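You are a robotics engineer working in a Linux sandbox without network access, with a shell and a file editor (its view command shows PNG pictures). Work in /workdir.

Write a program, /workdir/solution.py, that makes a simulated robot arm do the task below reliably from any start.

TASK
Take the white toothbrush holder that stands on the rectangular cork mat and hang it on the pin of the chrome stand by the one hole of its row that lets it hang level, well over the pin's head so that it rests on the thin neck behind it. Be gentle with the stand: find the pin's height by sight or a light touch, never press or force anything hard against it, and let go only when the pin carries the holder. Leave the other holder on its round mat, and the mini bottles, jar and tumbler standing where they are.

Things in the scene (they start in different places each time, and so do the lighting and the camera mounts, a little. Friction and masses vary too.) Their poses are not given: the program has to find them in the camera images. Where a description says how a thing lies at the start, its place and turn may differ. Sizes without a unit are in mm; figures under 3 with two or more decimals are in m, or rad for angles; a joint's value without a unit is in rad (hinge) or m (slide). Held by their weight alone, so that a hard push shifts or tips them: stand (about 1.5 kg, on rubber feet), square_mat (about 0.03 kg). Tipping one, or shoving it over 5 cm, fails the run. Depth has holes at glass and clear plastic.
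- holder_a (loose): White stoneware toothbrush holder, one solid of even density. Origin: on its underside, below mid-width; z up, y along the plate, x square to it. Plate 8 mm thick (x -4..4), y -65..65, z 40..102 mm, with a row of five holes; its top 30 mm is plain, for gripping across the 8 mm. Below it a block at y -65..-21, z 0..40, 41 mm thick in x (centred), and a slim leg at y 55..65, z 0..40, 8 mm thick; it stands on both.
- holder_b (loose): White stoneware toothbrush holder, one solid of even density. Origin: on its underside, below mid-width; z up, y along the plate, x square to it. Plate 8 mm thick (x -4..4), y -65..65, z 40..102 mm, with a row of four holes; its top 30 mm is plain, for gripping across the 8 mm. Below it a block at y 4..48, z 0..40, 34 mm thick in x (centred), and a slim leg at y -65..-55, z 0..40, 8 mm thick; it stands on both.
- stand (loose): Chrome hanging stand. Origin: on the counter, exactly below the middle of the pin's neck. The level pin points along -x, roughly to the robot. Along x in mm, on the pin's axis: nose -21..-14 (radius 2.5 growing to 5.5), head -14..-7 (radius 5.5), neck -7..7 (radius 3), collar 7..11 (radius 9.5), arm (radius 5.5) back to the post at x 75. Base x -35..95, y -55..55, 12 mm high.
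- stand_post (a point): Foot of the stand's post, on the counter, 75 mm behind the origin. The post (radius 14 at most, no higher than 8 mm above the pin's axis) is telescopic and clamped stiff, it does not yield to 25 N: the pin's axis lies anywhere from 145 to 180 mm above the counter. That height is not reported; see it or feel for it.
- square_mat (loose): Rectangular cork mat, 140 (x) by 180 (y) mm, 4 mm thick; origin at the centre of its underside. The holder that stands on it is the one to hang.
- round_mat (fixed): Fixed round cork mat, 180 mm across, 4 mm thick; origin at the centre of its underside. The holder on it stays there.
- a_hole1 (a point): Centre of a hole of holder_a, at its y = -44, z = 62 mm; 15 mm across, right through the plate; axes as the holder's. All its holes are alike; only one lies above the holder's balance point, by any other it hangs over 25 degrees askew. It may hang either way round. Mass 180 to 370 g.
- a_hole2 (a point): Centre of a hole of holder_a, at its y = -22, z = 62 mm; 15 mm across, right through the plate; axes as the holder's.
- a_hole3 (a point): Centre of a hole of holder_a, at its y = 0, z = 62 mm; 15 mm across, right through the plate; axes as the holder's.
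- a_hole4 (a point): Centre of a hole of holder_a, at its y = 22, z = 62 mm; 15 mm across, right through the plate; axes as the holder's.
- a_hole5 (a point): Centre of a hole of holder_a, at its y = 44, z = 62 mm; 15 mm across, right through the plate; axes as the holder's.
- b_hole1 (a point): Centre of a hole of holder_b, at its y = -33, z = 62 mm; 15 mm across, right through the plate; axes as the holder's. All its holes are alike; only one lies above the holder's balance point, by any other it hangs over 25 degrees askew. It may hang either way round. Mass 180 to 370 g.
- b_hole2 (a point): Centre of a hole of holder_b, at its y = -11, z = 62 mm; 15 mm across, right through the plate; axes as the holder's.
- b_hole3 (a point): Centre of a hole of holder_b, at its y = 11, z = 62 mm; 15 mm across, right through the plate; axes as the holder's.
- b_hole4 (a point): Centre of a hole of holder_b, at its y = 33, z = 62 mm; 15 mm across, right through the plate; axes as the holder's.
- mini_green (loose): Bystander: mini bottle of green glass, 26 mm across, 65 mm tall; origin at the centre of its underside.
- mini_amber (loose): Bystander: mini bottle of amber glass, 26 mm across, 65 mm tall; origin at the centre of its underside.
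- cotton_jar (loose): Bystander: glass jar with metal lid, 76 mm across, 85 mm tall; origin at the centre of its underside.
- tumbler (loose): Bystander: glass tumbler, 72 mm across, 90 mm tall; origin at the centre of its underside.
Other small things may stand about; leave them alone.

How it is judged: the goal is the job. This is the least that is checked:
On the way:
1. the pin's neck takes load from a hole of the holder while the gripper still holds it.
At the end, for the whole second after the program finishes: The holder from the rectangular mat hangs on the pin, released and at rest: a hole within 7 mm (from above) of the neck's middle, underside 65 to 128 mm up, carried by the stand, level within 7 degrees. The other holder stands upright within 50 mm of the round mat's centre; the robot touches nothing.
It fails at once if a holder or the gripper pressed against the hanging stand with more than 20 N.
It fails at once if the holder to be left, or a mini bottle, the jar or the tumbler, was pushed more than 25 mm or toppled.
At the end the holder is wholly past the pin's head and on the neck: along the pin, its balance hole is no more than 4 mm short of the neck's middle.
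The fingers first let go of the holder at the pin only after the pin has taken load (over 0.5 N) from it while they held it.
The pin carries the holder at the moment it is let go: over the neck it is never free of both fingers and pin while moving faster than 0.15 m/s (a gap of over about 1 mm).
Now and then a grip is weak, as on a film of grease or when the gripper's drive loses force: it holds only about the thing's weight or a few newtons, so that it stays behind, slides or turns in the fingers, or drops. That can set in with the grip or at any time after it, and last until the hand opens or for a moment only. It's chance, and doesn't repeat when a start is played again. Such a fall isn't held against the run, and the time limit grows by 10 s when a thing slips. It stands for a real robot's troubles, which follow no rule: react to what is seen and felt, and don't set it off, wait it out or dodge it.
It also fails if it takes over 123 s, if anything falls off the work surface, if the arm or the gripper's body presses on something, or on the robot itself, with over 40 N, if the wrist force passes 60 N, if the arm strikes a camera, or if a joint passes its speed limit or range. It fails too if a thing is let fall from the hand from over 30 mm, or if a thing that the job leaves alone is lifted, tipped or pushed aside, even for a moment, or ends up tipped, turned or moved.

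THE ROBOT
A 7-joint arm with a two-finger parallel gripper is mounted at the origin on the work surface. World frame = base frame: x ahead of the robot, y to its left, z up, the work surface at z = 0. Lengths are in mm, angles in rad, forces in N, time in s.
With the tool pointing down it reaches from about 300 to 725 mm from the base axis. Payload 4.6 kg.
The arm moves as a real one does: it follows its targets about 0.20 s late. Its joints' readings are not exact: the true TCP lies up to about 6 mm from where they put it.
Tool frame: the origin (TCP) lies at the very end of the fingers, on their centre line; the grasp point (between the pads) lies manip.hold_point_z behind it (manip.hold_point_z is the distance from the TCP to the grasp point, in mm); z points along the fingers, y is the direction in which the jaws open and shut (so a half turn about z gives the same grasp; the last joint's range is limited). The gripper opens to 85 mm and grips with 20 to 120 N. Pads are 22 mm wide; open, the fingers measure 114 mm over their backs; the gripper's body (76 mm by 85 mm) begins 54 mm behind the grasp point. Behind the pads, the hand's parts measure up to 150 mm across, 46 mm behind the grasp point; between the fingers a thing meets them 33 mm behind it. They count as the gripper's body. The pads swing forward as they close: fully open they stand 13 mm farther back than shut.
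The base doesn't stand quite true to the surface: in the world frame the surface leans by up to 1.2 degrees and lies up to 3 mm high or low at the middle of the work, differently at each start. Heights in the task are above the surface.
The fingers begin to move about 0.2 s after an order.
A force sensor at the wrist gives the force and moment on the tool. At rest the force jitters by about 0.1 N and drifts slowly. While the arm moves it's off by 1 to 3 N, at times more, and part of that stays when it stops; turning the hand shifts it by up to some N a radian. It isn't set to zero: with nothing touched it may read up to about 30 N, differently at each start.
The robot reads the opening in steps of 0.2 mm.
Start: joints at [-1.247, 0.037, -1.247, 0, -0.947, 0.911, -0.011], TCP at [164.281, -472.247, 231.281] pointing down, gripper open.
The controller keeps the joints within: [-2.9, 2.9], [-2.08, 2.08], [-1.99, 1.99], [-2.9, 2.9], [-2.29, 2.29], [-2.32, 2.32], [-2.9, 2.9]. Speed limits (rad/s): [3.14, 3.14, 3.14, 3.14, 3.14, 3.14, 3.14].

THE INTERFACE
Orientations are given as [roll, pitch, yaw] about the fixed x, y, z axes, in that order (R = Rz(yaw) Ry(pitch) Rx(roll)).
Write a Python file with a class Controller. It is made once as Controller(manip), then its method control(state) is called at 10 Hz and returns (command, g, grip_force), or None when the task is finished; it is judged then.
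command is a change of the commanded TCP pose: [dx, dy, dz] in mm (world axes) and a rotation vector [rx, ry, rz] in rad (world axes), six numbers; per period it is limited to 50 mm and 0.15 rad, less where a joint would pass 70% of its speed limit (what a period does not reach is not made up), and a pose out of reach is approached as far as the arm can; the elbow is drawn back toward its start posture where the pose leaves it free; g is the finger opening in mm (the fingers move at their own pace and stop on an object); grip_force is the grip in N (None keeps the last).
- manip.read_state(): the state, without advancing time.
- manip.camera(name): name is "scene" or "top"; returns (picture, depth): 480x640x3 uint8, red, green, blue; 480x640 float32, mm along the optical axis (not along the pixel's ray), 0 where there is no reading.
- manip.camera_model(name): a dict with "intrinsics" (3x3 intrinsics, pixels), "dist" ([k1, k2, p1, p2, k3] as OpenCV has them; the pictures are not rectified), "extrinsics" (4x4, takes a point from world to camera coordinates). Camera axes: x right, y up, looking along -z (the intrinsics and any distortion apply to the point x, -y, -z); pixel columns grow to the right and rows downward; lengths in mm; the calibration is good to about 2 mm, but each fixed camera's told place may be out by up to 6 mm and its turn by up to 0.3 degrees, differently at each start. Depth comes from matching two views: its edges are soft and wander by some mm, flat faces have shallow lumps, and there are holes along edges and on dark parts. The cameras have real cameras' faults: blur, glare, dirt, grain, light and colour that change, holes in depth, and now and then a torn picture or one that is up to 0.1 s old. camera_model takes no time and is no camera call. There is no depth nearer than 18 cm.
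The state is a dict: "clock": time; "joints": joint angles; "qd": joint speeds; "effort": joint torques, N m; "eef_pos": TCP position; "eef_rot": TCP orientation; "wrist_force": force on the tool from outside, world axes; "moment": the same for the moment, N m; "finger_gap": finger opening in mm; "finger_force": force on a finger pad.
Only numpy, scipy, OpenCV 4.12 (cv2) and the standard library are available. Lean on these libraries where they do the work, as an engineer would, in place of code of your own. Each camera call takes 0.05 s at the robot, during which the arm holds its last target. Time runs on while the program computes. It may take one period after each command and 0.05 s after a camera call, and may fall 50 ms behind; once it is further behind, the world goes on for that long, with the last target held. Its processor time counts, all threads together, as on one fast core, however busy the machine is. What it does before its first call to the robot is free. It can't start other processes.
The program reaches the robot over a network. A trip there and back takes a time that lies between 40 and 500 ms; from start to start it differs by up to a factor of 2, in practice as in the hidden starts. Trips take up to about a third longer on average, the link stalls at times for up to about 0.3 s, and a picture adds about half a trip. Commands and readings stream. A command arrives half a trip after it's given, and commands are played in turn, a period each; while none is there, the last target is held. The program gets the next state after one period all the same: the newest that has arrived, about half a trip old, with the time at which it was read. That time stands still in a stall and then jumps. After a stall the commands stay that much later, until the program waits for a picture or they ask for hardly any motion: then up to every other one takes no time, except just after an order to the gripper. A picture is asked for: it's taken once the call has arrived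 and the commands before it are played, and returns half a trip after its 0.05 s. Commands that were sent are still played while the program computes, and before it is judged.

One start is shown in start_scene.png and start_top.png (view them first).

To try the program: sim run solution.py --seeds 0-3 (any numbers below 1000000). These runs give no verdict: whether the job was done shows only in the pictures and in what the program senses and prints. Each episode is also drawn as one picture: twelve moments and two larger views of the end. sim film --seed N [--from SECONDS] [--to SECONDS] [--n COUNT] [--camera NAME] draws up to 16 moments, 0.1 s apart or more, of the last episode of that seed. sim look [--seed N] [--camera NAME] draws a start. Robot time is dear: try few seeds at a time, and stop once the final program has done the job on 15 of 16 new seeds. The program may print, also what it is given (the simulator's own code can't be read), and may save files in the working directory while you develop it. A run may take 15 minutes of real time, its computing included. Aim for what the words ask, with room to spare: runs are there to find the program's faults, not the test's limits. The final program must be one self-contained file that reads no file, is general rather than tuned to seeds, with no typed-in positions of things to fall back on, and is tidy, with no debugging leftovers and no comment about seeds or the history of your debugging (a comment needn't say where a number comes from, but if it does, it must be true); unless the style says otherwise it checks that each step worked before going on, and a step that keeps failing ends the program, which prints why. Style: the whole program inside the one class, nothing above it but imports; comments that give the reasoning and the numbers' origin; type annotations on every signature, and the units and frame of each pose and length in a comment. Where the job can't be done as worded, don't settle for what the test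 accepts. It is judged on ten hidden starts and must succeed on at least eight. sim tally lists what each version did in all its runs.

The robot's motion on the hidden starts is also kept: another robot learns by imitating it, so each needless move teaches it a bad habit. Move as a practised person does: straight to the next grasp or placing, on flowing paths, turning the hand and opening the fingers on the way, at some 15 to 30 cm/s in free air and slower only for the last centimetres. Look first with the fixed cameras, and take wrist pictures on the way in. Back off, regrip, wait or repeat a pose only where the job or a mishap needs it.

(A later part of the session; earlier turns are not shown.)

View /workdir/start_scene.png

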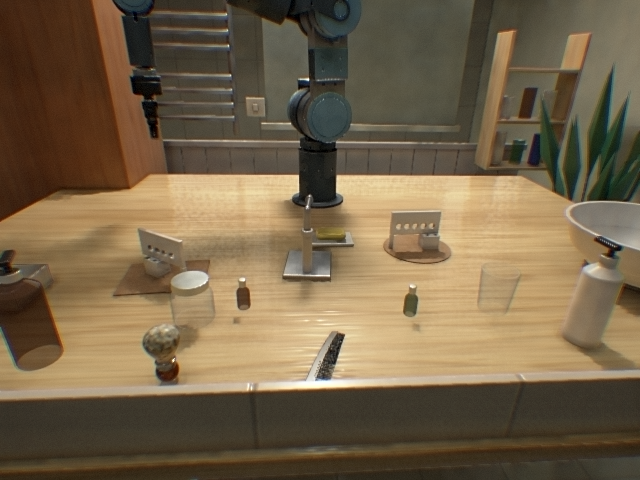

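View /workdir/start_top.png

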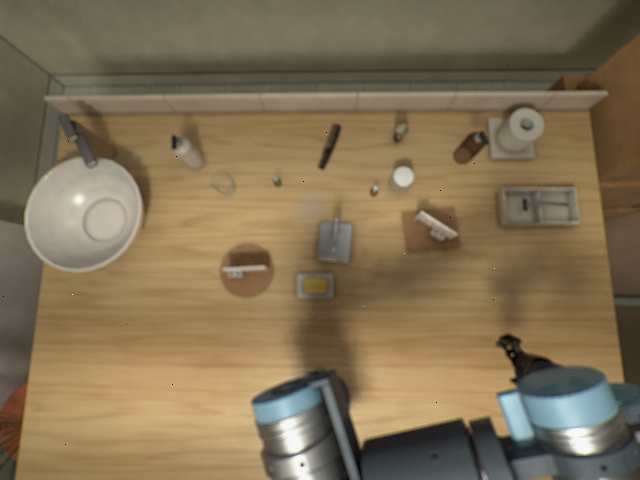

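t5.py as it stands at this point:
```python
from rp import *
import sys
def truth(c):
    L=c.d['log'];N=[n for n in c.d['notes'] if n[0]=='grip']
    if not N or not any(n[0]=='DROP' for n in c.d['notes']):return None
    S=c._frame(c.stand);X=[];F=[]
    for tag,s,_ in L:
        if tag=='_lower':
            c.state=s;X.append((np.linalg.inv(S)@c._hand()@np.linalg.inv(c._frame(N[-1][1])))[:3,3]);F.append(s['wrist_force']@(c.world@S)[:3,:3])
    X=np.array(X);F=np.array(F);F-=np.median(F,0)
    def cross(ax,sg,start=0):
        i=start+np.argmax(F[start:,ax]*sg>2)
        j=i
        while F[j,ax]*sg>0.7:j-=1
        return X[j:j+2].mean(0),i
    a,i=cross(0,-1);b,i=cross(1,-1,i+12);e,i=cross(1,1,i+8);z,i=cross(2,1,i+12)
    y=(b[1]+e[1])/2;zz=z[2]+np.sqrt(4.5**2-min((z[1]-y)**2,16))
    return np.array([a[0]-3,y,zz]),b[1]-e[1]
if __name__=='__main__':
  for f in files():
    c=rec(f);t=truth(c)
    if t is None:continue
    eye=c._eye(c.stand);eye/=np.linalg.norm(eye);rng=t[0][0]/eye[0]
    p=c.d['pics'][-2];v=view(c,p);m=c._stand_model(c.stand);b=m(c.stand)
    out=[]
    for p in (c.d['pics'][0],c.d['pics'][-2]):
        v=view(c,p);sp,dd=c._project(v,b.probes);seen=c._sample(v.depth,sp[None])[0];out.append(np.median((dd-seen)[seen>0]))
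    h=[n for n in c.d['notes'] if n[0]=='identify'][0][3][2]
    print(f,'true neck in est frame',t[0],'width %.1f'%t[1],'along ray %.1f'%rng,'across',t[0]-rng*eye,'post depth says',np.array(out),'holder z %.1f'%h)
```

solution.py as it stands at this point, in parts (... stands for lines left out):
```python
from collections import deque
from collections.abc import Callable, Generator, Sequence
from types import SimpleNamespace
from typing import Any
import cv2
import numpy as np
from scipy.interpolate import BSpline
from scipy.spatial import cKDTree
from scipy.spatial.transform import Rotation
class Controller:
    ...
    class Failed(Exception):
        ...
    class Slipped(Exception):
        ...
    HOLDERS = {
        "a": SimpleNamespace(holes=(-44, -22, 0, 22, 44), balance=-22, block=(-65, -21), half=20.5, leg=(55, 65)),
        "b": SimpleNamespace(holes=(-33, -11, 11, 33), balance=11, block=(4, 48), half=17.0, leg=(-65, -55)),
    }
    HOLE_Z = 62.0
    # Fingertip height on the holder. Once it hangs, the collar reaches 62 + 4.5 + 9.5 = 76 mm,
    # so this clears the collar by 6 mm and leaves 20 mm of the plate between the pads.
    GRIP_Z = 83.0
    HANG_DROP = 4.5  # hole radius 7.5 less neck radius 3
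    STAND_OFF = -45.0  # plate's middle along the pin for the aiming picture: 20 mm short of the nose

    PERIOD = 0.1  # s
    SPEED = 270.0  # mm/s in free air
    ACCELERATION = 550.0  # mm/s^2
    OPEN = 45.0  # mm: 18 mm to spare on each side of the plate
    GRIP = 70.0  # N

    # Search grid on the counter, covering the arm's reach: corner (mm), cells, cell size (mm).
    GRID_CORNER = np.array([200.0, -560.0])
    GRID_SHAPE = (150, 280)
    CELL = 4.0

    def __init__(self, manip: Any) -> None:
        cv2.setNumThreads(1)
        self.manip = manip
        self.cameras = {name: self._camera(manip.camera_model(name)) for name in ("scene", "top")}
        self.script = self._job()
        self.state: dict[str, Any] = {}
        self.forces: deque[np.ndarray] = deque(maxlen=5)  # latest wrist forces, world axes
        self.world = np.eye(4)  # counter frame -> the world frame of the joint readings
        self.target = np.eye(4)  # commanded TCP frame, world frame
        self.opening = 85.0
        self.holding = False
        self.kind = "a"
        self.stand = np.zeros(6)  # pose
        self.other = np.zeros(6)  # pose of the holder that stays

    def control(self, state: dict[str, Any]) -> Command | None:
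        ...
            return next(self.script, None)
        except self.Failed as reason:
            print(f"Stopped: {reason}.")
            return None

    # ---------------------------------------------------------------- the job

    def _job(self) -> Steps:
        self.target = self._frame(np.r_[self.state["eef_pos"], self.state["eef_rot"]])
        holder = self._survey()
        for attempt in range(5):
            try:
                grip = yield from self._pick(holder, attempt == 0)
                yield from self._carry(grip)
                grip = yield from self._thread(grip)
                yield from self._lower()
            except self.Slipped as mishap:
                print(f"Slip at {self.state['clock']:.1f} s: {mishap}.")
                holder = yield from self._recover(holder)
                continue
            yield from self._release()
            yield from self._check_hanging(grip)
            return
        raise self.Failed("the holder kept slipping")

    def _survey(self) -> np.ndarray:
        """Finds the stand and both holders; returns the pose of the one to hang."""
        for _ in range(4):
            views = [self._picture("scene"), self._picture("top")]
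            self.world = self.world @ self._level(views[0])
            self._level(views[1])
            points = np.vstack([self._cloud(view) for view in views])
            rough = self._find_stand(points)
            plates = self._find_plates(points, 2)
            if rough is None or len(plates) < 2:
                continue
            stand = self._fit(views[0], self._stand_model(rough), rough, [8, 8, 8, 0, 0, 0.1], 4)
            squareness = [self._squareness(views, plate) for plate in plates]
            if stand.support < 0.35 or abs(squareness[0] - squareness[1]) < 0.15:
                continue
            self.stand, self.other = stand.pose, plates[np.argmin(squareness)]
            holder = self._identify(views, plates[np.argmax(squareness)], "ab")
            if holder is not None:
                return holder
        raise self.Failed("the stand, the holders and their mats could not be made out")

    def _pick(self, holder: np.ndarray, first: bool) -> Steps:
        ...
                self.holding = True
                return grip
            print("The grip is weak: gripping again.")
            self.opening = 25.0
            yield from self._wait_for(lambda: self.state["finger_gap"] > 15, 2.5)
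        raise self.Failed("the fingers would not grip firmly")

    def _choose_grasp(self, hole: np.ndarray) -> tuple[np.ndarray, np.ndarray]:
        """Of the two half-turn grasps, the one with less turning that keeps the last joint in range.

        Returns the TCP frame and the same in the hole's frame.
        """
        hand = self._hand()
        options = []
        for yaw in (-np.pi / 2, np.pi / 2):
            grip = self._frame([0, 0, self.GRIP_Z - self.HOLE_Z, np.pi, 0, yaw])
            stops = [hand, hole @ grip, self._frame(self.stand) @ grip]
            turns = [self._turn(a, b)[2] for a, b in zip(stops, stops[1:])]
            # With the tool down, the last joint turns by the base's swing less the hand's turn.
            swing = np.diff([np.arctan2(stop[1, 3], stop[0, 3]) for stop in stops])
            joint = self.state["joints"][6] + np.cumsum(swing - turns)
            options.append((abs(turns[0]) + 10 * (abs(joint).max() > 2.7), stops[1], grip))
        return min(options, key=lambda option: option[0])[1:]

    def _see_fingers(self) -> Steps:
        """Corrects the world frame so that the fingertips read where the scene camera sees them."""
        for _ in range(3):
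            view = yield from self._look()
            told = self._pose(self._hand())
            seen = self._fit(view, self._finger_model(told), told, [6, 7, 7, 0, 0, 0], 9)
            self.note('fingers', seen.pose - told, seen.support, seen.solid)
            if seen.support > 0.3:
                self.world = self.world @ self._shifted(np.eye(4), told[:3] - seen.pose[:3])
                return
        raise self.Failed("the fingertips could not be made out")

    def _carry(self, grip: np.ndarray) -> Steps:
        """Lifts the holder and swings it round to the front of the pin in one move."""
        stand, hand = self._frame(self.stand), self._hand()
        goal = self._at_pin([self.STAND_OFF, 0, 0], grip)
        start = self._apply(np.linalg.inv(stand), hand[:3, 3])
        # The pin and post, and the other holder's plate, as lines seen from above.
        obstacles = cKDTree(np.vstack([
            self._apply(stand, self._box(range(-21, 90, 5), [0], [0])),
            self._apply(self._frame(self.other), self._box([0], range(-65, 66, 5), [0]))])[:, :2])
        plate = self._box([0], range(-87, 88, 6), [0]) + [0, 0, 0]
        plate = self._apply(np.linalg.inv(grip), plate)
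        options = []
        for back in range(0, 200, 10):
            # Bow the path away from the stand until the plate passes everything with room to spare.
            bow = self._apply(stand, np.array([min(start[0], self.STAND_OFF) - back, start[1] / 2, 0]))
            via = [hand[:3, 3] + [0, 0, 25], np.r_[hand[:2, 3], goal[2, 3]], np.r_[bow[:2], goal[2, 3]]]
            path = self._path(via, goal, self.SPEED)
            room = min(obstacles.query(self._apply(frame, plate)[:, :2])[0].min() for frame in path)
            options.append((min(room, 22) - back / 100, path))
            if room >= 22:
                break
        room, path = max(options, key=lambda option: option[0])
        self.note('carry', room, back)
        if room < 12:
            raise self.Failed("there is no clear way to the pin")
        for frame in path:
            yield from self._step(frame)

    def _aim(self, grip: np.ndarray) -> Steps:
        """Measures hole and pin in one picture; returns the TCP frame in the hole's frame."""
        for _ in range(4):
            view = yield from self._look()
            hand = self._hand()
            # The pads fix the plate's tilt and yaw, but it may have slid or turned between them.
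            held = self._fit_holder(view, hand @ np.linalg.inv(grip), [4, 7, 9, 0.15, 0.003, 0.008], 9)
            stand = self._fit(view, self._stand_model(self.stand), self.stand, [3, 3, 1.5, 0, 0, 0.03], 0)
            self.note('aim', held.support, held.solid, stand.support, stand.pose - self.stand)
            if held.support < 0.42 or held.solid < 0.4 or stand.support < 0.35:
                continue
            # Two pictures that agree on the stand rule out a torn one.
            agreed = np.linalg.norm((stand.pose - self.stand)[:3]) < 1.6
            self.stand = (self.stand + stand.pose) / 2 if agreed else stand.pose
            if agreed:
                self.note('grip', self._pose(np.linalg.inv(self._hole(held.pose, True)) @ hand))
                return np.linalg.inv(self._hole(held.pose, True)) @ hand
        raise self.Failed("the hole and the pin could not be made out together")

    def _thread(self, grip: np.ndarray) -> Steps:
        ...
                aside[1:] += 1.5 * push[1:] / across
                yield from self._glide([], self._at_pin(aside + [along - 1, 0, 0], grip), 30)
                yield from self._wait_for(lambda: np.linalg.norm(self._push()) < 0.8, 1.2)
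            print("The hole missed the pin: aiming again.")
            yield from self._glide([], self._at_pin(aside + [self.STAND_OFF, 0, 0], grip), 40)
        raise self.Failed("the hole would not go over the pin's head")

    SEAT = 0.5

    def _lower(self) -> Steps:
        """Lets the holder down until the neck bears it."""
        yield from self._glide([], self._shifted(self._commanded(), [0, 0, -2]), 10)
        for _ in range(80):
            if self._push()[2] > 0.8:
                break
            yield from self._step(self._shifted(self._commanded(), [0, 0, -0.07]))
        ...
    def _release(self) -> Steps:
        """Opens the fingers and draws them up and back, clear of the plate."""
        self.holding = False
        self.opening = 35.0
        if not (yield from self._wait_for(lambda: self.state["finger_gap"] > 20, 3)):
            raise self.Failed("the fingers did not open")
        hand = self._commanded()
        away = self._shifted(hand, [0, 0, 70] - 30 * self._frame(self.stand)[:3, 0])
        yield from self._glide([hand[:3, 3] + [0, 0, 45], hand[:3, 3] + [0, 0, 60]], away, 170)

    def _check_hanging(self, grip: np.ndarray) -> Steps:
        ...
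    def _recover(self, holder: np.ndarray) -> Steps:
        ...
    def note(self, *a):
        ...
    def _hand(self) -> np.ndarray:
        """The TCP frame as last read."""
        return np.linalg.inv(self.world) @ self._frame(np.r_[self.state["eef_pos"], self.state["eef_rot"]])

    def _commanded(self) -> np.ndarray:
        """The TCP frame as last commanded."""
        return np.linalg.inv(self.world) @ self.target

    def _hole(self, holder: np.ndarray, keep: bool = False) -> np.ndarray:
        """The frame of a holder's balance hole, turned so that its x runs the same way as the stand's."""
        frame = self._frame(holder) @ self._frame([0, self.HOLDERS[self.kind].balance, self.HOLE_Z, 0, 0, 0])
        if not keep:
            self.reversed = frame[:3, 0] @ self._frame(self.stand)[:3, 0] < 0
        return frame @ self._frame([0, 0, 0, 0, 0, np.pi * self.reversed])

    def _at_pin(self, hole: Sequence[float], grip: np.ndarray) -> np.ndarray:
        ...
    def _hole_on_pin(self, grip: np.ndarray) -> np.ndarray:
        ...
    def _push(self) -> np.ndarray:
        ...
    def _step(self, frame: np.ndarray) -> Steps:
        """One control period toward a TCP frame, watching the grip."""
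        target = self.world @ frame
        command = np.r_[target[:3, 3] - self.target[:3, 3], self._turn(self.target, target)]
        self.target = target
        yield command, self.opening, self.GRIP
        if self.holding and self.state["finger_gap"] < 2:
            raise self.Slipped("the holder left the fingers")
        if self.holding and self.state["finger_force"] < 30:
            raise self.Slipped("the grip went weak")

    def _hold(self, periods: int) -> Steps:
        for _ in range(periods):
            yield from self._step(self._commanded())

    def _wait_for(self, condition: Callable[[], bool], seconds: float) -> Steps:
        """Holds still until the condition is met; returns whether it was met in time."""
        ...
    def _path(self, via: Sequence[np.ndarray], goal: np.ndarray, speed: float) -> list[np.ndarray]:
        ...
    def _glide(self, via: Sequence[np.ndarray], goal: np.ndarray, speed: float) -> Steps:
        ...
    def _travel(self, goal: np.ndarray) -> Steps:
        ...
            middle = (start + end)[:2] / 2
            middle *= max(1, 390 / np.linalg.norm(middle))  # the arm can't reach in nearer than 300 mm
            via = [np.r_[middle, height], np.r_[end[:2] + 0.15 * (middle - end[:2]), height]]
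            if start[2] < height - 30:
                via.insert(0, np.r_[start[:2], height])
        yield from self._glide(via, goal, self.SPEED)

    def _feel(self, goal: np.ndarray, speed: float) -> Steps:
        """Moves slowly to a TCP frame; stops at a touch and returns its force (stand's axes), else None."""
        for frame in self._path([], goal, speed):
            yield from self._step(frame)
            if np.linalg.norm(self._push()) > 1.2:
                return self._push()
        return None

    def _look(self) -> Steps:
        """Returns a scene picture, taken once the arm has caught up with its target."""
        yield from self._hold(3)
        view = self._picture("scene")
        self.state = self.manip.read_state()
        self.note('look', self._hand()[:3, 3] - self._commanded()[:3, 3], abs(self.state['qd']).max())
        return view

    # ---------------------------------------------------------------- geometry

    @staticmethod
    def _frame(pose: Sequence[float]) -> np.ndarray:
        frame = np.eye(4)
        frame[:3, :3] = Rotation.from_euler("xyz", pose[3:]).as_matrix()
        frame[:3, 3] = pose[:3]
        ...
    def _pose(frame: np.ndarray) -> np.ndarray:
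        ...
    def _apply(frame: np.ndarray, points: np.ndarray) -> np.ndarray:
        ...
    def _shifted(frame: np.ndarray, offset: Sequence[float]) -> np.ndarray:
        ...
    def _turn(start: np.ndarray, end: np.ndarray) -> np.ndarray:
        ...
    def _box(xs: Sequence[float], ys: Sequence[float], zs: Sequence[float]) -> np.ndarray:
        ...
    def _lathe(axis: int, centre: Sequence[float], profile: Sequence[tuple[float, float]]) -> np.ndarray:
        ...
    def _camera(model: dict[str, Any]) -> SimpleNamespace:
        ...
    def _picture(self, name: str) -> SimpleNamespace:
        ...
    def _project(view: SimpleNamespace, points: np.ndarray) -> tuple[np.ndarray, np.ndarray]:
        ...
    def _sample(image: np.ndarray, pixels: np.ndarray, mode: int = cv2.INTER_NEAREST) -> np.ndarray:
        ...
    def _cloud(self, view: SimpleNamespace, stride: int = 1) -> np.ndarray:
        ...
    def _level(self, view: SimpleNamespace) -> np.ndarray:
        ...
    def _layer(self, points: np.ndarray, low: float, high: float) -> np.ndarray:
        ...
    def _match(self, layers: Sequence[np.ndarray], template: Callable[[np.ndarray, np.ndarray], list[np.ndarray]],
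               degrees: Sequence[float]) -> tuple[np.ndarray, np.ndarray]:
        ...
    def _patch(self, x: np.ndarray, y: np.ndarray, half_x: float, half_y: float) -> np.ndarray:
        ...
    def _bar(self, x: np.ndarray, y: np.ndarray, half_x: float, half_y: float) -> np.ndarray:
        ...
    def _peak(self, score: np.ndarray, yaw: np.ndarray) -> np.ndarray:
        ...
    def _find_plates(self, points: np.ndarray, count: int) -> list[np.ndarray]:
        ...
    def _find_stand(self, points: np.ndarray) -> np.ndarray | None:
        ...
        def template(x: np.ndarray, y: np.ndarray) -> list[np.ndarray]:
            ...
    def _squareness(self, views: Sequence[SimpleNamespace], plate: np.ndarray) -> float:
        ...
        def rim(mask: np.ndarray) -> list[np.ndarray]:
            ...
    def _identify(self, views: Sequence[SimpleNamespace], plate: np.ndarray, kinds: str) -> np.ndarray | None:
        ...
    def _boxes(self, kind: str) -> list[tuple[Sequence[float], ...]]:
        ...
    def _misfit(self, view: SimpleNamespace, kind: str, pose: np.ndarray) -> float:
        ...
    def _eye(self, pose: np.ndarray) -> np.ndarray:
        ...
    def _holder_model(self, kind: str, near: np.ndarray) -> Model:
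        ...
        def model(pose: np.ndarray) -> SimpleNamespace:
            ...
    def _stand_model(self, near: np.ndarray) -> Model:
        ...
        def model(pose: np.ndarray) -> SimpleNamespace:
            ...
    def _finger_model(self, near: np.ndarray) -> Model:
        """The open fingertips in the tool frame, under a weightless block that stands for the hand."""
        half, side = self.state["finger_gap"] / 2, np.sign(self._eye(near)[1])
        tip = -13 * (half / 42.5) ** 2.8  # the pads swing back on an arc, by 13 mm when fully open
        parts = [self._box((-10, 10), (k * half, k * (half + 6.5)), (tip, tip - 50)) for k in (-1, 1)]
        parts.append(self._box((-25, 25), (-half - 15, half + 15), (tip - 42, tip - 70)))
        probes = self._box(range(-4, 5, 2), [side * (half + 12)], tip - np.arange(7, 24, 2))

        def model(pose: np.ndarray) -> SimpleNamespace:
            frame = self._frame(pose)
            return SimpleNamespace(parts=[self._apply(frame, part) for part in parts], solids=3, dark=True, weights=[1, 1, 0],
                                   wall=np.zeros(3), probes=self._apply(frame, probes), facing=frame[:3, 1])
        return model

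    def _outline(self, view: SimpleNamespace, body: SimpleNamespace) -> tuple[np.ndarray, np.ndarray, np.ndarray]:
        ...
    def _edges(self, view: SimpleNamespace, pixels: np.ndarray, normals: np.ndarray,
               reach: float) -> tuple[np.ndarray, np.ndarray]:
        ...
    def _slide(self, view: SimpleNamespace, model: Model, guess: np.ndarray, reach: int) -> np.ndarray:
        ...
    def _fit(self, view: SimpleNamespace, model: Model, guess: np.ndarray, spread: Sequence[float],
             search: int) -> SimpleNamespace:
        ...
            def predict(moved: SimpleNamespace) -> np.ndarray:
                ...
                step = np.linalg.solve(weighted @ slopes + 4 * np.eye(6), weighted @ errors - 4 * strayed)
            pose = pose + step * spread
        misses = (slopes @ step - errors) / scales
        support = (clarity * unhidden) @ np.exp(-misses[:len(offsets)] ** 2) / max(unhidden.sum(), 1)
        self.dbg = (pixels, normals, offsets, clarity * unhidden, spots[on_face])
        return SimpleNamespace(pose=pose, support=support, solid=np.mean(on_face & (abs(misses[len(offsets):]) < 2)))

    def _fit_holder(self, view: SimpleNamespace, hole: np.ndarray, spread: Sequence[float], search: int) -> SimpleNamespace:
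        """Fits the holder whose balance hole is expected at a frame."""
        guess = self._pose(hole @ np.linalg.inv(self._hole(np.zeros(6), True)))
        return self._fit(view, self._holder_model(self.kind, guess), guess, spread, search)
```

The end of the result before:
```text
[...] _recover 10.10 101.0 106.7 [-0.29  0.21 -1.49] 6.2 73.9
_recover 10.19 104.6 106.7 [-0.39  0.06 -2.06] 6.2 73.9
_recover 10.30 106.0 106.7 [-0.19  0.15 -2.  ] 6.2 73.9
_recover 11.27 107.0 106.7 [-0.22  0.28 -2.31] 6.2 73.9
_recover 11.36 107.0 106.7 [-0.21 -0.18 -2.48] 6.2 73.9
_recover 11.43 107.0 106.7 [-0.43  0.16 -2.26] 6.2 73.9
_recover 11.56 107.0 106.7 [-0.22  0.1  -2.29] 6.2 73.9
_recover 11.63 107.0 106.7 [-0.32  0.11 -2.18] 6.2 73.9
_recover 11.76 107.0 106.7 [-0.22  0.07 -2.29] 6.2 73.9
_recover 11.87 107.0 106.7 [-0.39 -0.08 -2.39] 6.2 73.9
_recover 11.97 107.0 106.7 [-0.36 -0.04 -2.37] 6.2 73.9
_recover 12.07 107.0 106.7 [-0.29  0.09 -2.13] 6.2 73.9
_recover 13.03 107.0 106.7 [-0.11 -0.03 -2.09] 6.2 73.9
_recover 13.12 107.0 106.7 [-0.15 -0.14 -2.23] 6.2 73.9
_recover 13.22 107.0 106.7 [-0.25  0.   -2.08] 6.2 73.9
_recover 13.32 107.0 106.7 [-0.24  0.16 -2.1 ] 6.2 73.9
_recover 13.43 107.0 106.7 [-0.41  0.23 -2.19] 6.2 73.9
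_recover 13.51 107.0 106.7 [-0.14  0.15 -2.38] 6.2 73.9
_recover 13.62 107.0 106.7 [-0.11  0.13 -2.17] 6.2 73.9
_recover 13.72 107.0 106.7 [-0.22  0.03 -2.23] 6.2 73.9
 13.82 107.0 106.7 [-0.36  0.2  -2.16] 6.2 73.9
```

```bash
cd /workdir; mkdir -p old2; mv data/r_* old2/; mv old/r_* old2/; cat > ed.py <<'E'
class Ed:
    def __init__(s,f='solution.py'): s.f=f;s.s=open(f).read()
    def R(s,a,b):
        assert s.s.count(a)==1,(s.s.count(a),a)
        s.s=s.s.replace(a,b)
    def B(s,a,b,new):
        i=s.s.index(a);j=s.s.index(b,i);s.s=s.s[:i]+new+s.s[j:]
    def w(s): open(s.f,'w').write(s.s)
E
python3 - <<'E'
from ed import Ed
e=Ed()
e.R("    GRIP = 70.0  # N\n","    GRIP = 60.0  # N\n    FIRM = 40.0  # N on a pad; weak grips read 9 to 27 N\n    TOUCH = 1.2  # N; in slow moves the wrist force wanders by about 0.4 N\n")
e.R("    STAND_OFF =","    SEAT = 0.5  # where the plate's middle is put along the pin; head and collar leave it -3..3\n    STAND_OFF =")
e.R("    SEAT = 0.5\n\n","")
e.R("        self.holding = False\n        self.kind","        self.grip: np.ndarray | None = None  # TCP frame in the balance hole's frame, while the holder is held\n        self.free = np.zeros(3)  # wrist force with the holder carried freely, world axes\n        self.reversed = False  # whether the holder's x runs against the stand's\n        self.kind")
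e.B("    def _job","    def _survey",'''    def _job(self) -> Steps:
        self.target = self._frame(np.r_[self.state["eef_pos"], self.state["eef_rot"]])
        holder = self._survey()
        for attempt in range(7):
            try:
                if self.grip is None:
                    yield from self._pick(holder, calibrate=attempt == 0)
                yield from self._carry(holder)
                yield from self._thread()
                yield from self._lower()
            except self.Slipped as mishap:
                print(f"At {self.state['clock']:.1f} s {mishap}.")
                holder = yield from self._recover(holder)
                continue
            yield from self._release()
            yield from self._check_hanging()
            return
        raise self.Failed("the holder kept slipping")

''')
e.B("    def _pick","    def _choose_grasp",'''    def _pick(self, holder: np.ndarray, calibrate: bool) -> Steps:
        """Grips the plate above its balance hole, where its weight can't turn it in the fingers."""
        self.reversed = np.cos(holder[5] - self.stand[5]) < 0
        grasp, grip = self._choose_grasp(self._hole(holder))
        self.opening = self.OPEN
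        if calibrate:
            # Tips 21 mm over the plate: more than the errors of camera and arm together.
            yield from self._travel(self._shifted(grasp, [0, 0, 40]))
            yield from self._see_fingers()
        elif not (yield from self._wait_for(lambda: self.state["finger_gap"] > 30, 3)):
            raise self.Failed("the fingers did not open")
        miss = np.linalg.inv(grasp) @ self._commanded()
        if abs(miss[1, 3]) > 12 or abs(miss[0, 3]) > 30 or abs(miss[0, 1]) > 0.3:
            yield from self._travel(self._shifted(grasp, [0, 0, 40]))
        halfway = (self._commanded()[2, 3] - grasp[2, 3]) / 2
        yield from self._glide([grasp[:3, 3] + [0, 0, halfway]], grasp, 90)
        self.opening = 0.0
        yield from self._wait_for(lambda: self.state["finger_gap"] < 8.5, 3)
        yield from self._hold(1)
        self.grip = grip
        if not 2 < self.state["finger_gap"] < 8.5:
            raise self.Slipped("the fingers did not close on the plate")

''')
e.R('''    def _carry(self, grip: np.ndarray) -> Steps:''','''    def _carry(self, holder: np.ndarray) -> Steps:''')
e.R("goal = self._at_pin([self.STAND_OFF, 0, 0], grip)","goal = self._at_pin([self.STAND_OFF, 0, 0])")
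e.R('''        plate = self._box([0], range(-87, 88, 6), [0]) + [0, 0, 0]
        plate = self._apply(np.linalg.inv(grip), plate)
''','''        plate = self._apply(np.linalg.inv(self.grip), self._box([0], range(-87, 88, 6), [0]))  # tool frame
''')
e.R('''        for frame in path:
            yield from self._step(frame)

    def _aim''','''        for frame in path:
            # Near the mat a weak grip can still be mended. Higher up, the pin is as near a rest as any.
            if self.state["finger_force"] < self.FIRM and self._hand()[2, 3] < holder[2] + self.GRIP_Z + 25:
                raise self.Slipped("the grip went weak")
            yield from self._step(frame)

    def _aim''')
e.B("    def _aim","    def note",'''    def _aim(self) -> Steps:
        """Measures the pin and the held hole in one picture."""
        for _ in range(4):
            view = yield from self._look(6)
            held = self._fit_held(view)
            stand = self._fit(view, self._stand_model(self.stand), self.stand, [3, 3, 1.5, 0, 0, 0.03], 0)
            self.note('aim', stand.support, stand.pose - self.stand)
            if held is None or stand.support < 0.35:
                continue
            # Two pictures that agree on the stand rule out a torn one.
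            agreed = np.linalg.norm((stand.pose - self.stand)[:3]) < 2
            self.stand = (self.stand + stand.pose) / 2 if agreed else stand.pose
            if agreed:
                self.grip = np.linalg.inv(self._hole(held)) @ self._commanded()
                self.note('grip', self._pose(self.grip))
                return
        raise self.Failed("the hole and the pin could not be made out together")

    def _thread(self) -> Steps:
        """Slides the hole over the pin's head to the neck, giving way to any touch."""
        for _ in range(4):
            yield from self._aim()
            aside = np.zeros(3)  # correction across the pin, stand frame
            yield from self._glide([], self._at_pin([-30, 0, 0]), 40)
            self.free = np.median(self.forces, axis=0)
            for _ in range(4):
                seat = self._at_pin(aside + [self.SEAT, 0, 0])
                if not (yield from self._feel(seat, 8)):
                    return
                push, along = self._push(), self._along_pin()
                self.note('thread', push, along)
                if self.state["finger_force"] < self.FIRM and along > -21:
                    # A weak grip has let the holder sink onto the head; the pads can still push it home.
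                    yield from self._glide([], seat, 8)
                    return
                across = np.hypot(*push[1:])
                if across < 0.35 * abs(push[0]):
                    break
                # The nose's taper pushes the hole toward the pin's axis.
                aside[1:] += 1.5 * push[1:] / across
                yield from self._glide([], self._at_pin(aside + [along - 1, 0, 0]), 30)
                yield from self._wait_for(lambda: np.linalg.norm(self._push()) < 0.8, 1.5)
            print("The hole missed the pin: aiming again.")
            yield from self._glide([], self._at_pin(aside + [self.STAND_OFF, 0, 0]), 40)
        raise self.Failed("the hole would not go over the pin's head")

    def _lower(self) -> Steps:
        """Lets the holder down until the neck bears it, in the middle of the hole."""
        axes = self._frame(self.stand)[:3, :3]
        # Having passed the head, the hole has at least 2.5 mm to go down to the neck.
        brisk = 6
        for _ in range(3):
            for period in range(100):
                push = self._push()
                if -push[0] > max(self.TOUCH, push[2]):
                    step = [-0.25, 0, 0]  # off the collar
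                elif push[2] > 0.9:
                    break
                else:
                    # The touch is felt about 0.7 s late and costs about 14 N per mm, hence 0.7 mm/s.
                    step = [0, 0, -0.3 if period < brisk else -0.07]
                yield from self._step(self._shifted(self._commanded(), axes @ step))
            else:
                raise self.Failed("the pin was not felt under the hole")
            self.note('lower', self._push(), self._hand()[:3, 3] - self.stand[:3])
            yield from self._step(self._shifted(self._commanded(), [0, 0, 0.15]))
            yield from self._hold(4)
            push = self._push()
            self.note('lowered', push)
            brisk = 0
            if push[2] < 0.9:
                continue
            # Resting off the hole's middle would tilt it by about 3 degrees per mm. The force then
            # leans toward the middle, in trials by 1 in 8 per mm.
            aside = np.clip(8 * push[1] / push[2], -2, 2)
            if abs(aside) < 1 or push[2] < 3:
                return
            yield from self._glide([], self._shifted(self._commanded(), axes @ [0, aside, 0.6]), 5)
            yield from self._wait_for(lambda: self._push()[2] < 0.7, 1.5)
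        if not (yield from self._wait_for(lambda: self._push()[2] > 0.9, 1)):
            raise self.Failed("the holder would not settle on the neck")

    def _release(self) -> Steps:
        """Opens the fingers and draws them up and back, clear of the plate."""
        self.grip, self.opening = None, 35.0
        if not (yield from self._wait_for(lambda: self.state["finger_gap"] > 12, 3)):
            raise self.Failed("the fingers did not open")
        hand = self._commanded()
        away = self._shifted(hand, [0, 0, 70] - 30 * self._frame(self.stand)[:3, 0])
        yield from self._glide([hand[:3, 3] + [0, 0, 45], hand[:3, 3] + [0, 0, 60]], away, 170)

    def _check_hanging(self) -> Steps:
        stand = self._frame(self.stand)
        for _ in range(3):
            view = yield from self._look(3)
            hung = self._fit_holder(view, self._shifted(stand, [0, 0, -self.HANG_DROP]), [4, 3, 3, 0.1, 0.03, 0.1], 3)
            if hung is None:
                continue
            hole = self._pose(np.linalg.inv(stand) @ self._hole(hung))  # stand frame
            self.note('hung', hole)
            if hole[0] > -4 and abs(hole[3]) < np.radians(7):
                print(f"Done: the holder hangs {np.degrees(abs(hole[3])):.1f} degrees from level, "
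                      f"{hole[0]:+.1f} mm from the middle of the neck.")
                return
        raise self.Failed("the holder is not seen to hang level on the neck")

    def _recover(self, holder: np.ndarray) -> Steps:
        """Stops after a slip and sees what happened; returns the pose at which the holder stands or stood."""
        grip, self.grip = self.grip, None
        view = yield from self._look(4)
        yield from self._hold(1)
        self.note('slip', self.state['finger_gap'], self.state['finger_force'], self._hand()[:3, 3])
        if 2 < self.state["finger_gap"] < 8.5:
            self.grip = grip
            held = self._fit_held(view)
            if held is not None:
                self.grip = np.linalg.inv(self._hole(held)) @ self._commanded()
                # The plate's top is 40 mm over the hole: carry on if 12 mm of it are still firmly held.
                if self.state["finger_force"] > self.FIRM and self.grip[2, 3] < 28 and abs(held[3]) < 0.15:
                    return holder
                if held[2] > holder[2] + 3:
                    yield from self._set_down(held, holder[2])
                    view = None
            self.grip = None
        self.opening = self.OPEN
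        for _ in range(3):
            if view is None:
                view = yield from self._look(6)
            points = self._cloud(view)
            plates = self._find_plates(points[np.linalg.norm(points[:, :2] - self.other[:2], axis=1) > 90], 1)
            found = self._identify([view], plates[0], self.kind) if plates else None
            if found is not None:
                return found
            view = None
        self._picture("top")
        raise self.Failed("the holder is not seen standing anywhere")

    def _set_down(self, held: np.ndarray, floor: float) -> Steps:
        """Stands the held holder back on the surface below it, whose height is `floor`."""
        grip, self.grip = self.grip, None
        upright = self._hole(np.r_[held[:2], floor, 0, 0, held[5]]) @ grip
        yield from self._glide([], self._shifted(upright, [0, 0, 2.5]), 60)
        yield from self._hold(6)
        self.free = np.median(self.forces, axis=0)
        yield from self._feel(self._shifted(upright, [0, 0, -1]), 2)

''')
e.B("    def _hole(","    def _push",'''    def _hole(self, holder: np.ndarray) -> np.ndarray:
        """The frame of the balance hole for a pose of the holder, with its x the way the pin will go out."""
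        return self._frame(holder) @ self._frame([0, self.HOLDERS[self.kind].balance, self.HOLE_Z, 0, 0, np.pi * self.reversed])

    def _at_pin(self, hole: Sequence[float]) -> np.ndarray:
        """The TCP frame that puts the held hole, level, at a point given in the stand's frame."""
        return self._frame(self.stand) @ self._shifted(self.grip, hole)

    def _along_pin(self) -> float:
        """The held hole's x in the stand's frame, as last read."""
        return (np.linalg.inv(self._frame(self.stand)) @ self._hand() @ np.linalg.inv(self.grip))[0, 3]

''')
e.B("        if self.holding and self.state[\"finger_gap\"]","    def _hold(",'''        if self.grip is not None and self.state["finger_gap"] < 2:
            raise self.Slipped("the holder left the fingers")

''')
e.B("    def _feel","    # ---------------------------------------------------------------- geometry",'''    def _feel(self, goal: np.ndarray, speed: float) -> Steps:
        """Moves slowly (mm/s) to a TCP frame, stopping at a touch; returns whether there was one."""
        for frame in self._path([], goal, speed):
            yield from self._step(frame)
            if np.linalg.norm(self._push()) > self.TOUCH:
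                return True
        return False

    def _look(self, periods: int) -> Steps:
        """Returns a scene picture, taken after some periods for the arm to catch up with its target.

        After a fast move it is within 2 mm after 3 periods, and at rest after 6.
        """
        yield from self._hold(periods)
        return self._picture("scene")

''')
e.R('''            view = yield from self._look()
            told = self._pose(self._hand())''','''            view = yield from self._look(4)
            told = self._pose(self._commanded())''')
e.R('half, side = self.state["finger_gap"] / 2,','half, side = self.opening / 2,')
e.R("        stand, hand = self._frame(self.stand), self._hand()","        stand, hand = self._frame(self.stand), self._commanded()")
e.s=e.s[:e.s.index("    def _fit_holder")]+'''    def _fit_holder(self, view: SimpleNamespace, hole: np.ndarray, spread: Sequence[float], search: int) -> np.ndarray | None:
        """The pose of the holder whose balance hole is expected at a frame, or None if it isn't there."""
        guess = self._pose(hole @ np.linalg.inv(self._hole(np.zeros(6))))
        fit = self._fit(view, self._holder_model(self.kind, guess), guess, spread, search)
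        self.note('holder', fit.support, fit.solid, fit.pose - guess)
        return fit.pose if fit.support > 0.45 and fit.solid > 0.4 else None

    def _fit_held(self, view: SimpleNamespace) -> np.ndarray | None:
        """The held holder's pose. The pads fix its plane, but it may have slid or turned between them."""
        return self._fit_holder(view, self._commanded() @ np.linalg.inv(self.grip), [4, 7, 9, 0.15, 0.003, 0.008], 9)
'''
e.w()
E
sed -i 's/SEAT=-1/SEAT=-0.5/; s/-1+(s._hand/-0.5+(s._hand/' collar.py
cat solution.py devtail.py collar.py > dev.py; sim run dev.py --seeds 12-19 | grep -v -e drawn; sed -i 's/c.state=s;X/c.state=s;X/' t5.py; python3 t5.py
```

```text
seed 12: ran (9.99 s, 2.22 s of it while the program computed)
  peaks (forces smoothed over 0.04 s; joint_speed as a share of its limit): {'wrist_N': 0.06, 'joint_speed': 0.0}
  printed:
    Stopped: the stand, the holders and their mats could not be made out.
    data/r_159_21857.pkl
seed 13: ran (36.57 s, 0.75 s of it while the program computed)
  peaks (forces smoothed over 0.04 s; joint_speed as a share of its limit): {'wrist_N': 11.61, 'joint_speed': 0.24}
  printed:
    0.0 identify b [ 4.9  10.29 15.45 16.72] [ 431.03 -249.67    3.4     0.      0.      0.08] 0.65 0.99 [507.19 -21.5  154.74   0.     0.    -0.04]
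    4.2 fingers [-0.95  0.65  3.96  0.    0.    0.  ] 0.78 1.0
    6.5 carry 22.0 0
    8.7 holder 0.67 1.0 [-0.81  1.66  0.03  0.   -0.    0.  ]
    8.7 aim 0.64 [0.36 0.01 0.02 0.   0.   0.  ]
    8.7 grip [ 0.89 -1.32 20.94  3.14 -0.   -1.57]
    16.5 COLLAR at 1.7 [-0.87 -0.1   0.05]
    25.6 SIDES [ 4.32 -5.12] -0.4
    32.2 lower [0.03 0.11 1.46] [-0.44 -1.72 15.83]
    32.7 lowered [-1.15 -0.05  6.66]
    32.7 DROP -5.54
    34.5 holder 0.62 1.0 [ 0.92 -1.04  0.11 -0.02 -0.02 -0.  ]
    34.5 hung [-0.09 -0.02 -4.59 -0.02 -0.02 -0.  ]
    Done: the holder hangs 0.9 degrees from level, -0.1 mm from the middle of the neck.
    data/r_2962_21858.pkl
seed 14: ran (39.53 s, 0.8 s of it while the program computed)
  peaks (forces smoothed over 0.04 s; joint_speed as a share of its limit): {'wrist_N': 8.79, 'joint_speed': 0.24}
  printed:
    0.0 identify a [4.63 6.46 9.04 9.33] [532.22 401.57   2.64   0.     0.     3.92] 0.55 0.94 [641.53  91.05 160.63   0.     0.    -0.23]
    6.4 fingers [1.74 6.1  6.21 0.   0.   0.  ] 0.57 0.0
    8.7 carry 22.0 0
    11.3 holder 0.78 0.98 [ 2.77  3.83  1.63 -0.01 -0.    0.  ]
    11.3 aim 0.61 [-0.42 -0.01 -0.37  0.    0.    0.  ]
    11.3 grip [-1.83 -3.85 19.26 -3.14 -0.01 -1.57]
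    14.7 thread [-1.01 -0.27  1.54] -17.21
    22.6 COLLAR at 4.49 [-1.36  0.23  0.36]
    31.6 SIDES [ 4.53 -4.71] -0.09
    35.1 lower [ 0.   -0.12  1.69] [-1.2  -4.3  17.83]
    35.6 lowered [-1.   -0.84  6.73]
    35.6 DROP -3.35
    37.4 holder 0.72 0.99 [ 1.86 -0.13  2.37 -0.01  0.01 -0.02]
    37.4 hung [ 1.73 -0.44 -1.87  0.01 -0.01 -0.02]
    Done: the holder hangs 0.7 degrees from level, +1.7 mm from the middle of the neck.
    data/r_3259_21859.pkl
seed 15: ran (39.18 s, 0.74 s of it while the program computed)
  peaks (forces smoothed over 0.04 s; joint_speed as a share of its limit): {'wrist_N': 5.45, 'joint_speed': 0.26}
  printed:
    0.0 identify b [ 4.06  8.9  12.13 15.1 ] [378.96 274.93   4.8    0.     0.    -1.54] 0.77 1.0 [614.16  75.14 157.76   0.     0.     0.26]
    5.8 fingers [-2.58 -2.42  7.67  0.    0.    0.  ] 0.54 0.18
    8.2 carry 22.0 0
    10.6 holder 0.71 0.99 [ 3.44  7.49 -0.63  0.   -0.   -0.  ]
    10.6 aim 0.72 [-0.15 -0.24 -0.06  0.    0.    0.  ]
    10.6 grip [-5.24 -6.6  21.58 -3.14  0.   -1.57]
    19.6 COLLAR at 3.51 [-0.81 -0.1   0.26]
    28.6 SIDES [ 4.52 -4.65] -0.06
    34.7 lower [-0.06  0.33  1.27] [-2.75 -8.01 16.88]
    35.2 lowered [-1.25  0.11  6.39]
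    35.2 DROP -5.15
    37.0 holder 0.67 1.0 [-0.9   0.27 -0.87 -0.01 -0.02 -0.01]
    37.0 hung [ 0.37 -0.42 -5.55  0.01  0.02 -0.01]
    Done: the holder hangs 0.8 degrees from level, +0.4 mm from the middle of the neck.
    data/r_5137_21860.pkl
seed 16: ran (37.73 s, 0.73 s of it while the program computed)
  peaks (forces smoothed over 0.04 s; joint_speed as a share of its limit): {'wrist_N': 11.24, 'joint_speed': 0.26}
  printed:
    0.0 identify a [ 3.96  8.61 13.11 14.07] [ 552.53 -386.13    4.04    0.      0.     -0.21] 0.68 1.0 [605.73  24.61 179.91   0.     0.     0.23]
    4.6 fingers [2.35 1.48 0.26 0.   0.   0.  ] 0.63 0.98
    7.2 carry 22.0 0
    10.2 holder 0.65 1.0 [-1.15  2.61  1.56 -0.   -0.   -0.  ]
    10.2 aim 0.61 [-0.38  0.07 -0.2   0.    0.    0.  ]
    10.2 grip [ 0.61 -2.96 19.4   3.14  0.   -1.57]
    13.6 thread [-2.8  -0.53  3.93] -19.21
    21.1 COLLAR at 3.06 [-0.98  0.2   0.03]
    30.1 SIDES [ 4.11 -4.62] -0.26
    32.9 lower [-0.36 -0.2   0.96] [ 1.46 -3.29 18.53]
    33.4 lowered [-1.13  0.1   5.13]
    33.4 DROP -2.75
    35.3 holder 0.73 1.0 [ 0.13 -0.87 -0.68 -0.01  0.   -0.01]
    35.3 hung [-0.04 -0.48 -5.04 -0.01  0.   -0.01]
    Done: the holder hangs 0.4 degrees from level, -0.0 mm from the middle of the neck.
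    data/r_2984_23007.pkl
seed 17: ran (45.46 s, 0.72 s of it while the program computed)
  peaks (forces smoothed over 0.04 s; joint_speed as a share of its limit): {'wrist_N': 11.32, 'joint_speed': 0.23}
  printed:
    0.0 identify a [ 2.23  7.75  7.86 12.08] [537.67 363.92   4.37   0.     0.    -0.58] 0.73 0.99 [614.21  21.58 150.99   0.     0.    -0.54]
    6.4 fingers [ 7.75 -2.51  6.37  0.    0.    0.  ] 0.8 0.89
    9.1 carry 22.0 0
    11.6 holder 0.81 1.0 [-1.26  0.47 -0.94 -0.    0.   -0.  ]
    11.6 aim 0.69 [ 0.74  0.37 -1.67  0.    0.   -0.  ]
    11.6 grip [ 1.34  0.01 21.88  3.14 -0.    1.57]
    20.5 COLLAR at 2.98 [-1.02 -0.06 -0.08]
    29.9 SIDES [ 5.22 -4.15] 0.54
    34.5 lower [-0.21 -0.05  1.06] [ 1.1  -1.08 18.32]
    35.0 lowered [-0.71 -0.84  5.72]
    36.8 lower [0.18 3.32 3.68] [ 0.5  -2.04 18.35]
    37.3 lowered [0.11 3.31 3.59]
    40.5 lower [0.01 0.29 1.59] [ 1.52 -0.32 18.29]
    41.0 lowered [-1.01 -0.3   6.68]
    41.0 DROP -4.02
    43.0 holder 0.81 0.98 [-1.52 -0.35  0.36 -0.02  0.02  0.01]
    43.0 hung [ 0.07  0.19 -3.71 -0.02  0.02  0.01]
    Done: the holder hangs 1.2 degrees from level, +0.1 mm from the middle of the neck.
    data/r_4059_23325.pkl
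seed 18: ran (43.66 s, 0.7 s of it while the program computed)
  peaks (forces smoothed over 0.04 s; joint_speed as a share of its limit): {'wrist_N': 12.58, 'joint_speed': 0.28}
  printed:
    0.0 identify a [-0.67  2.15  6.38  7.18] [562.82 235.94   5.39   0.     0.     2.38] 0.74 1.0 [639.92 -32.19 148.81   0.     0.    -0.31]
    6.0 fingers [3.26 2.36 3.09 0.   0.   0.  ] 0.73 0.27
    8.5 carry 22.0 0
    10.9 holder 0.65 1.0 [ 0.13 -3.2  -0.13 -0.    0.   -0.  ]
    10.9 aim 0.66 [ 0.13 -0.   -0.67  0.    0.   -0.  ]
    10.9 grip [-1.1   3.35 21.03 -3.14  0.    1.57]
    14.4 thread [-1.63  1.17  1.76] -17.76
    16.7 thread [-0.24  1.13  1.23] -12.73
    25.0 COLLAR at 5.79 [-1.02  0.17  0.36]
    34.1 SIDES [ 5.37 -3.96] 0.7
    39.0 lower [ 0.14 -0.27  0.91] [ 3.19  4.06 19.54]
    39.5 lowered [-0.79 -0.15  5.32]
    39.5 DROP -4.3
    41.4 holder 0.65 0.99 [ 2.57  3.25  0.5  -0.05  0.    0.  ]
    41.4 hung [ 1.44  0.97 -3.04  0.05 -0.    0.  ]
    Done: the holder hangs 2.7 degrees from level, +1.4 mm from the middle of the neck.
    data/r_1677_23436.pkl
seed 19: ran (39.66 s, 0.76 s of it while the program computed)
  peaks (forces smoothed over 0.04 s; joint_speed as a share of its limit): {'wrist_N': 5.39, 'joint_speed': 0.26}
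  printed:
    0.0 identify b [ 1.42  6.43 12.68 15.4 ] [534.01 332.39   3.68   0.     0.    -0.01] 0.72 0.99 [590.13 -69.78 146.63   0.     0.    -0.27]
    6.4 fingers [-2.64  3.16  7.65  0.    0.    0.  ] 0.53 0.0
    9.1 carry 22.0 0
    11.9 holder 0.71 1.0 [ 6.6   1.04 -0.61  0.01  0.   -0.  ]
    11.9 aim 0.65 [-0.5  -0.06  0.    0.    0.    0.  ]
    11.9 grip [-6.15 -1.67 21.5  -3.14 -0.01 -1.57]
    20.4 COLLAR at 2.75 [-0.99 -0.01  0.43]
    29.4 SIDES [ 5.84 -2.77] 1.53
    34.8 lower [-0.25 -0.15  1.04] [-6.61 -0.29 17.34]
    35.3 lowered [-0.86  0.43  5.84]
    35.3 DROP -4.56
    37.2 holder 0.7 1.0 [1.38 1.5  0.37 0.03 0.   0.01]
    37.2 hung [ 1.05 -0.11 -3.82  0.03  0.    0.01]
    Done: the holder hangs 1.8 degrees from level, +1.1 mm from the middle of the neck.
    data/r_3047_23492.pkl
8 run
data/r_2962_21858.pkl true neck in est frame [-1.32 -0.71 -0.55] width 9.1 along ray -1.4 across [ 0.   -0.75 -0.1 ] post depth says [-1.12 -0.33] holder z 3.4
data/r_3259_21859.pkl true neck in est frame [ 1.39 -0.57  3.12] width 9.1 along ray 1.5 across [ 0.   -0.55  2.6 ] post depth says [-1.38 -1.49] holder z 2.6
data/r_5137_21860.pkl true neck in est frame [ 0.49 -0.28 -0.15] width 9.0 along ray 0.6 across [ 0.   -0.01 -0.35] post depth says [ 0.6  -0.72] holder z 4.8
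data/r_2984_23007.pkl true neck in est frame [ 0.03 -0.61  3.64] width 8.4 along ray 0.0 across [ 0.   -0.6   3.63] post depth says [-0.28 -1.04] holder z 4.0
data/r_3047_23492.pkl true neck in est frame [-0.27  1.41  0.01] width 8.3 along ray -0.3 across [0.   1.48 0.11] post depth says [-0.91 -1.63] holder z 3.7
data/r_1677_23436.pkl true neck in est frame [2.76 2.45 2.92] width 9.1 along ray 3.0 across [0.   1.74 1.83] post depth says [0.07 1.16] holder z 5.4
data/r_4059_23325.pkl true neck in est frame [-0.04  0.31  0.9 ] width 9.1 along ray -0.1 across [0.   0.33 0.92] post depth says [-1.42  0.02] holder z 4.4
```

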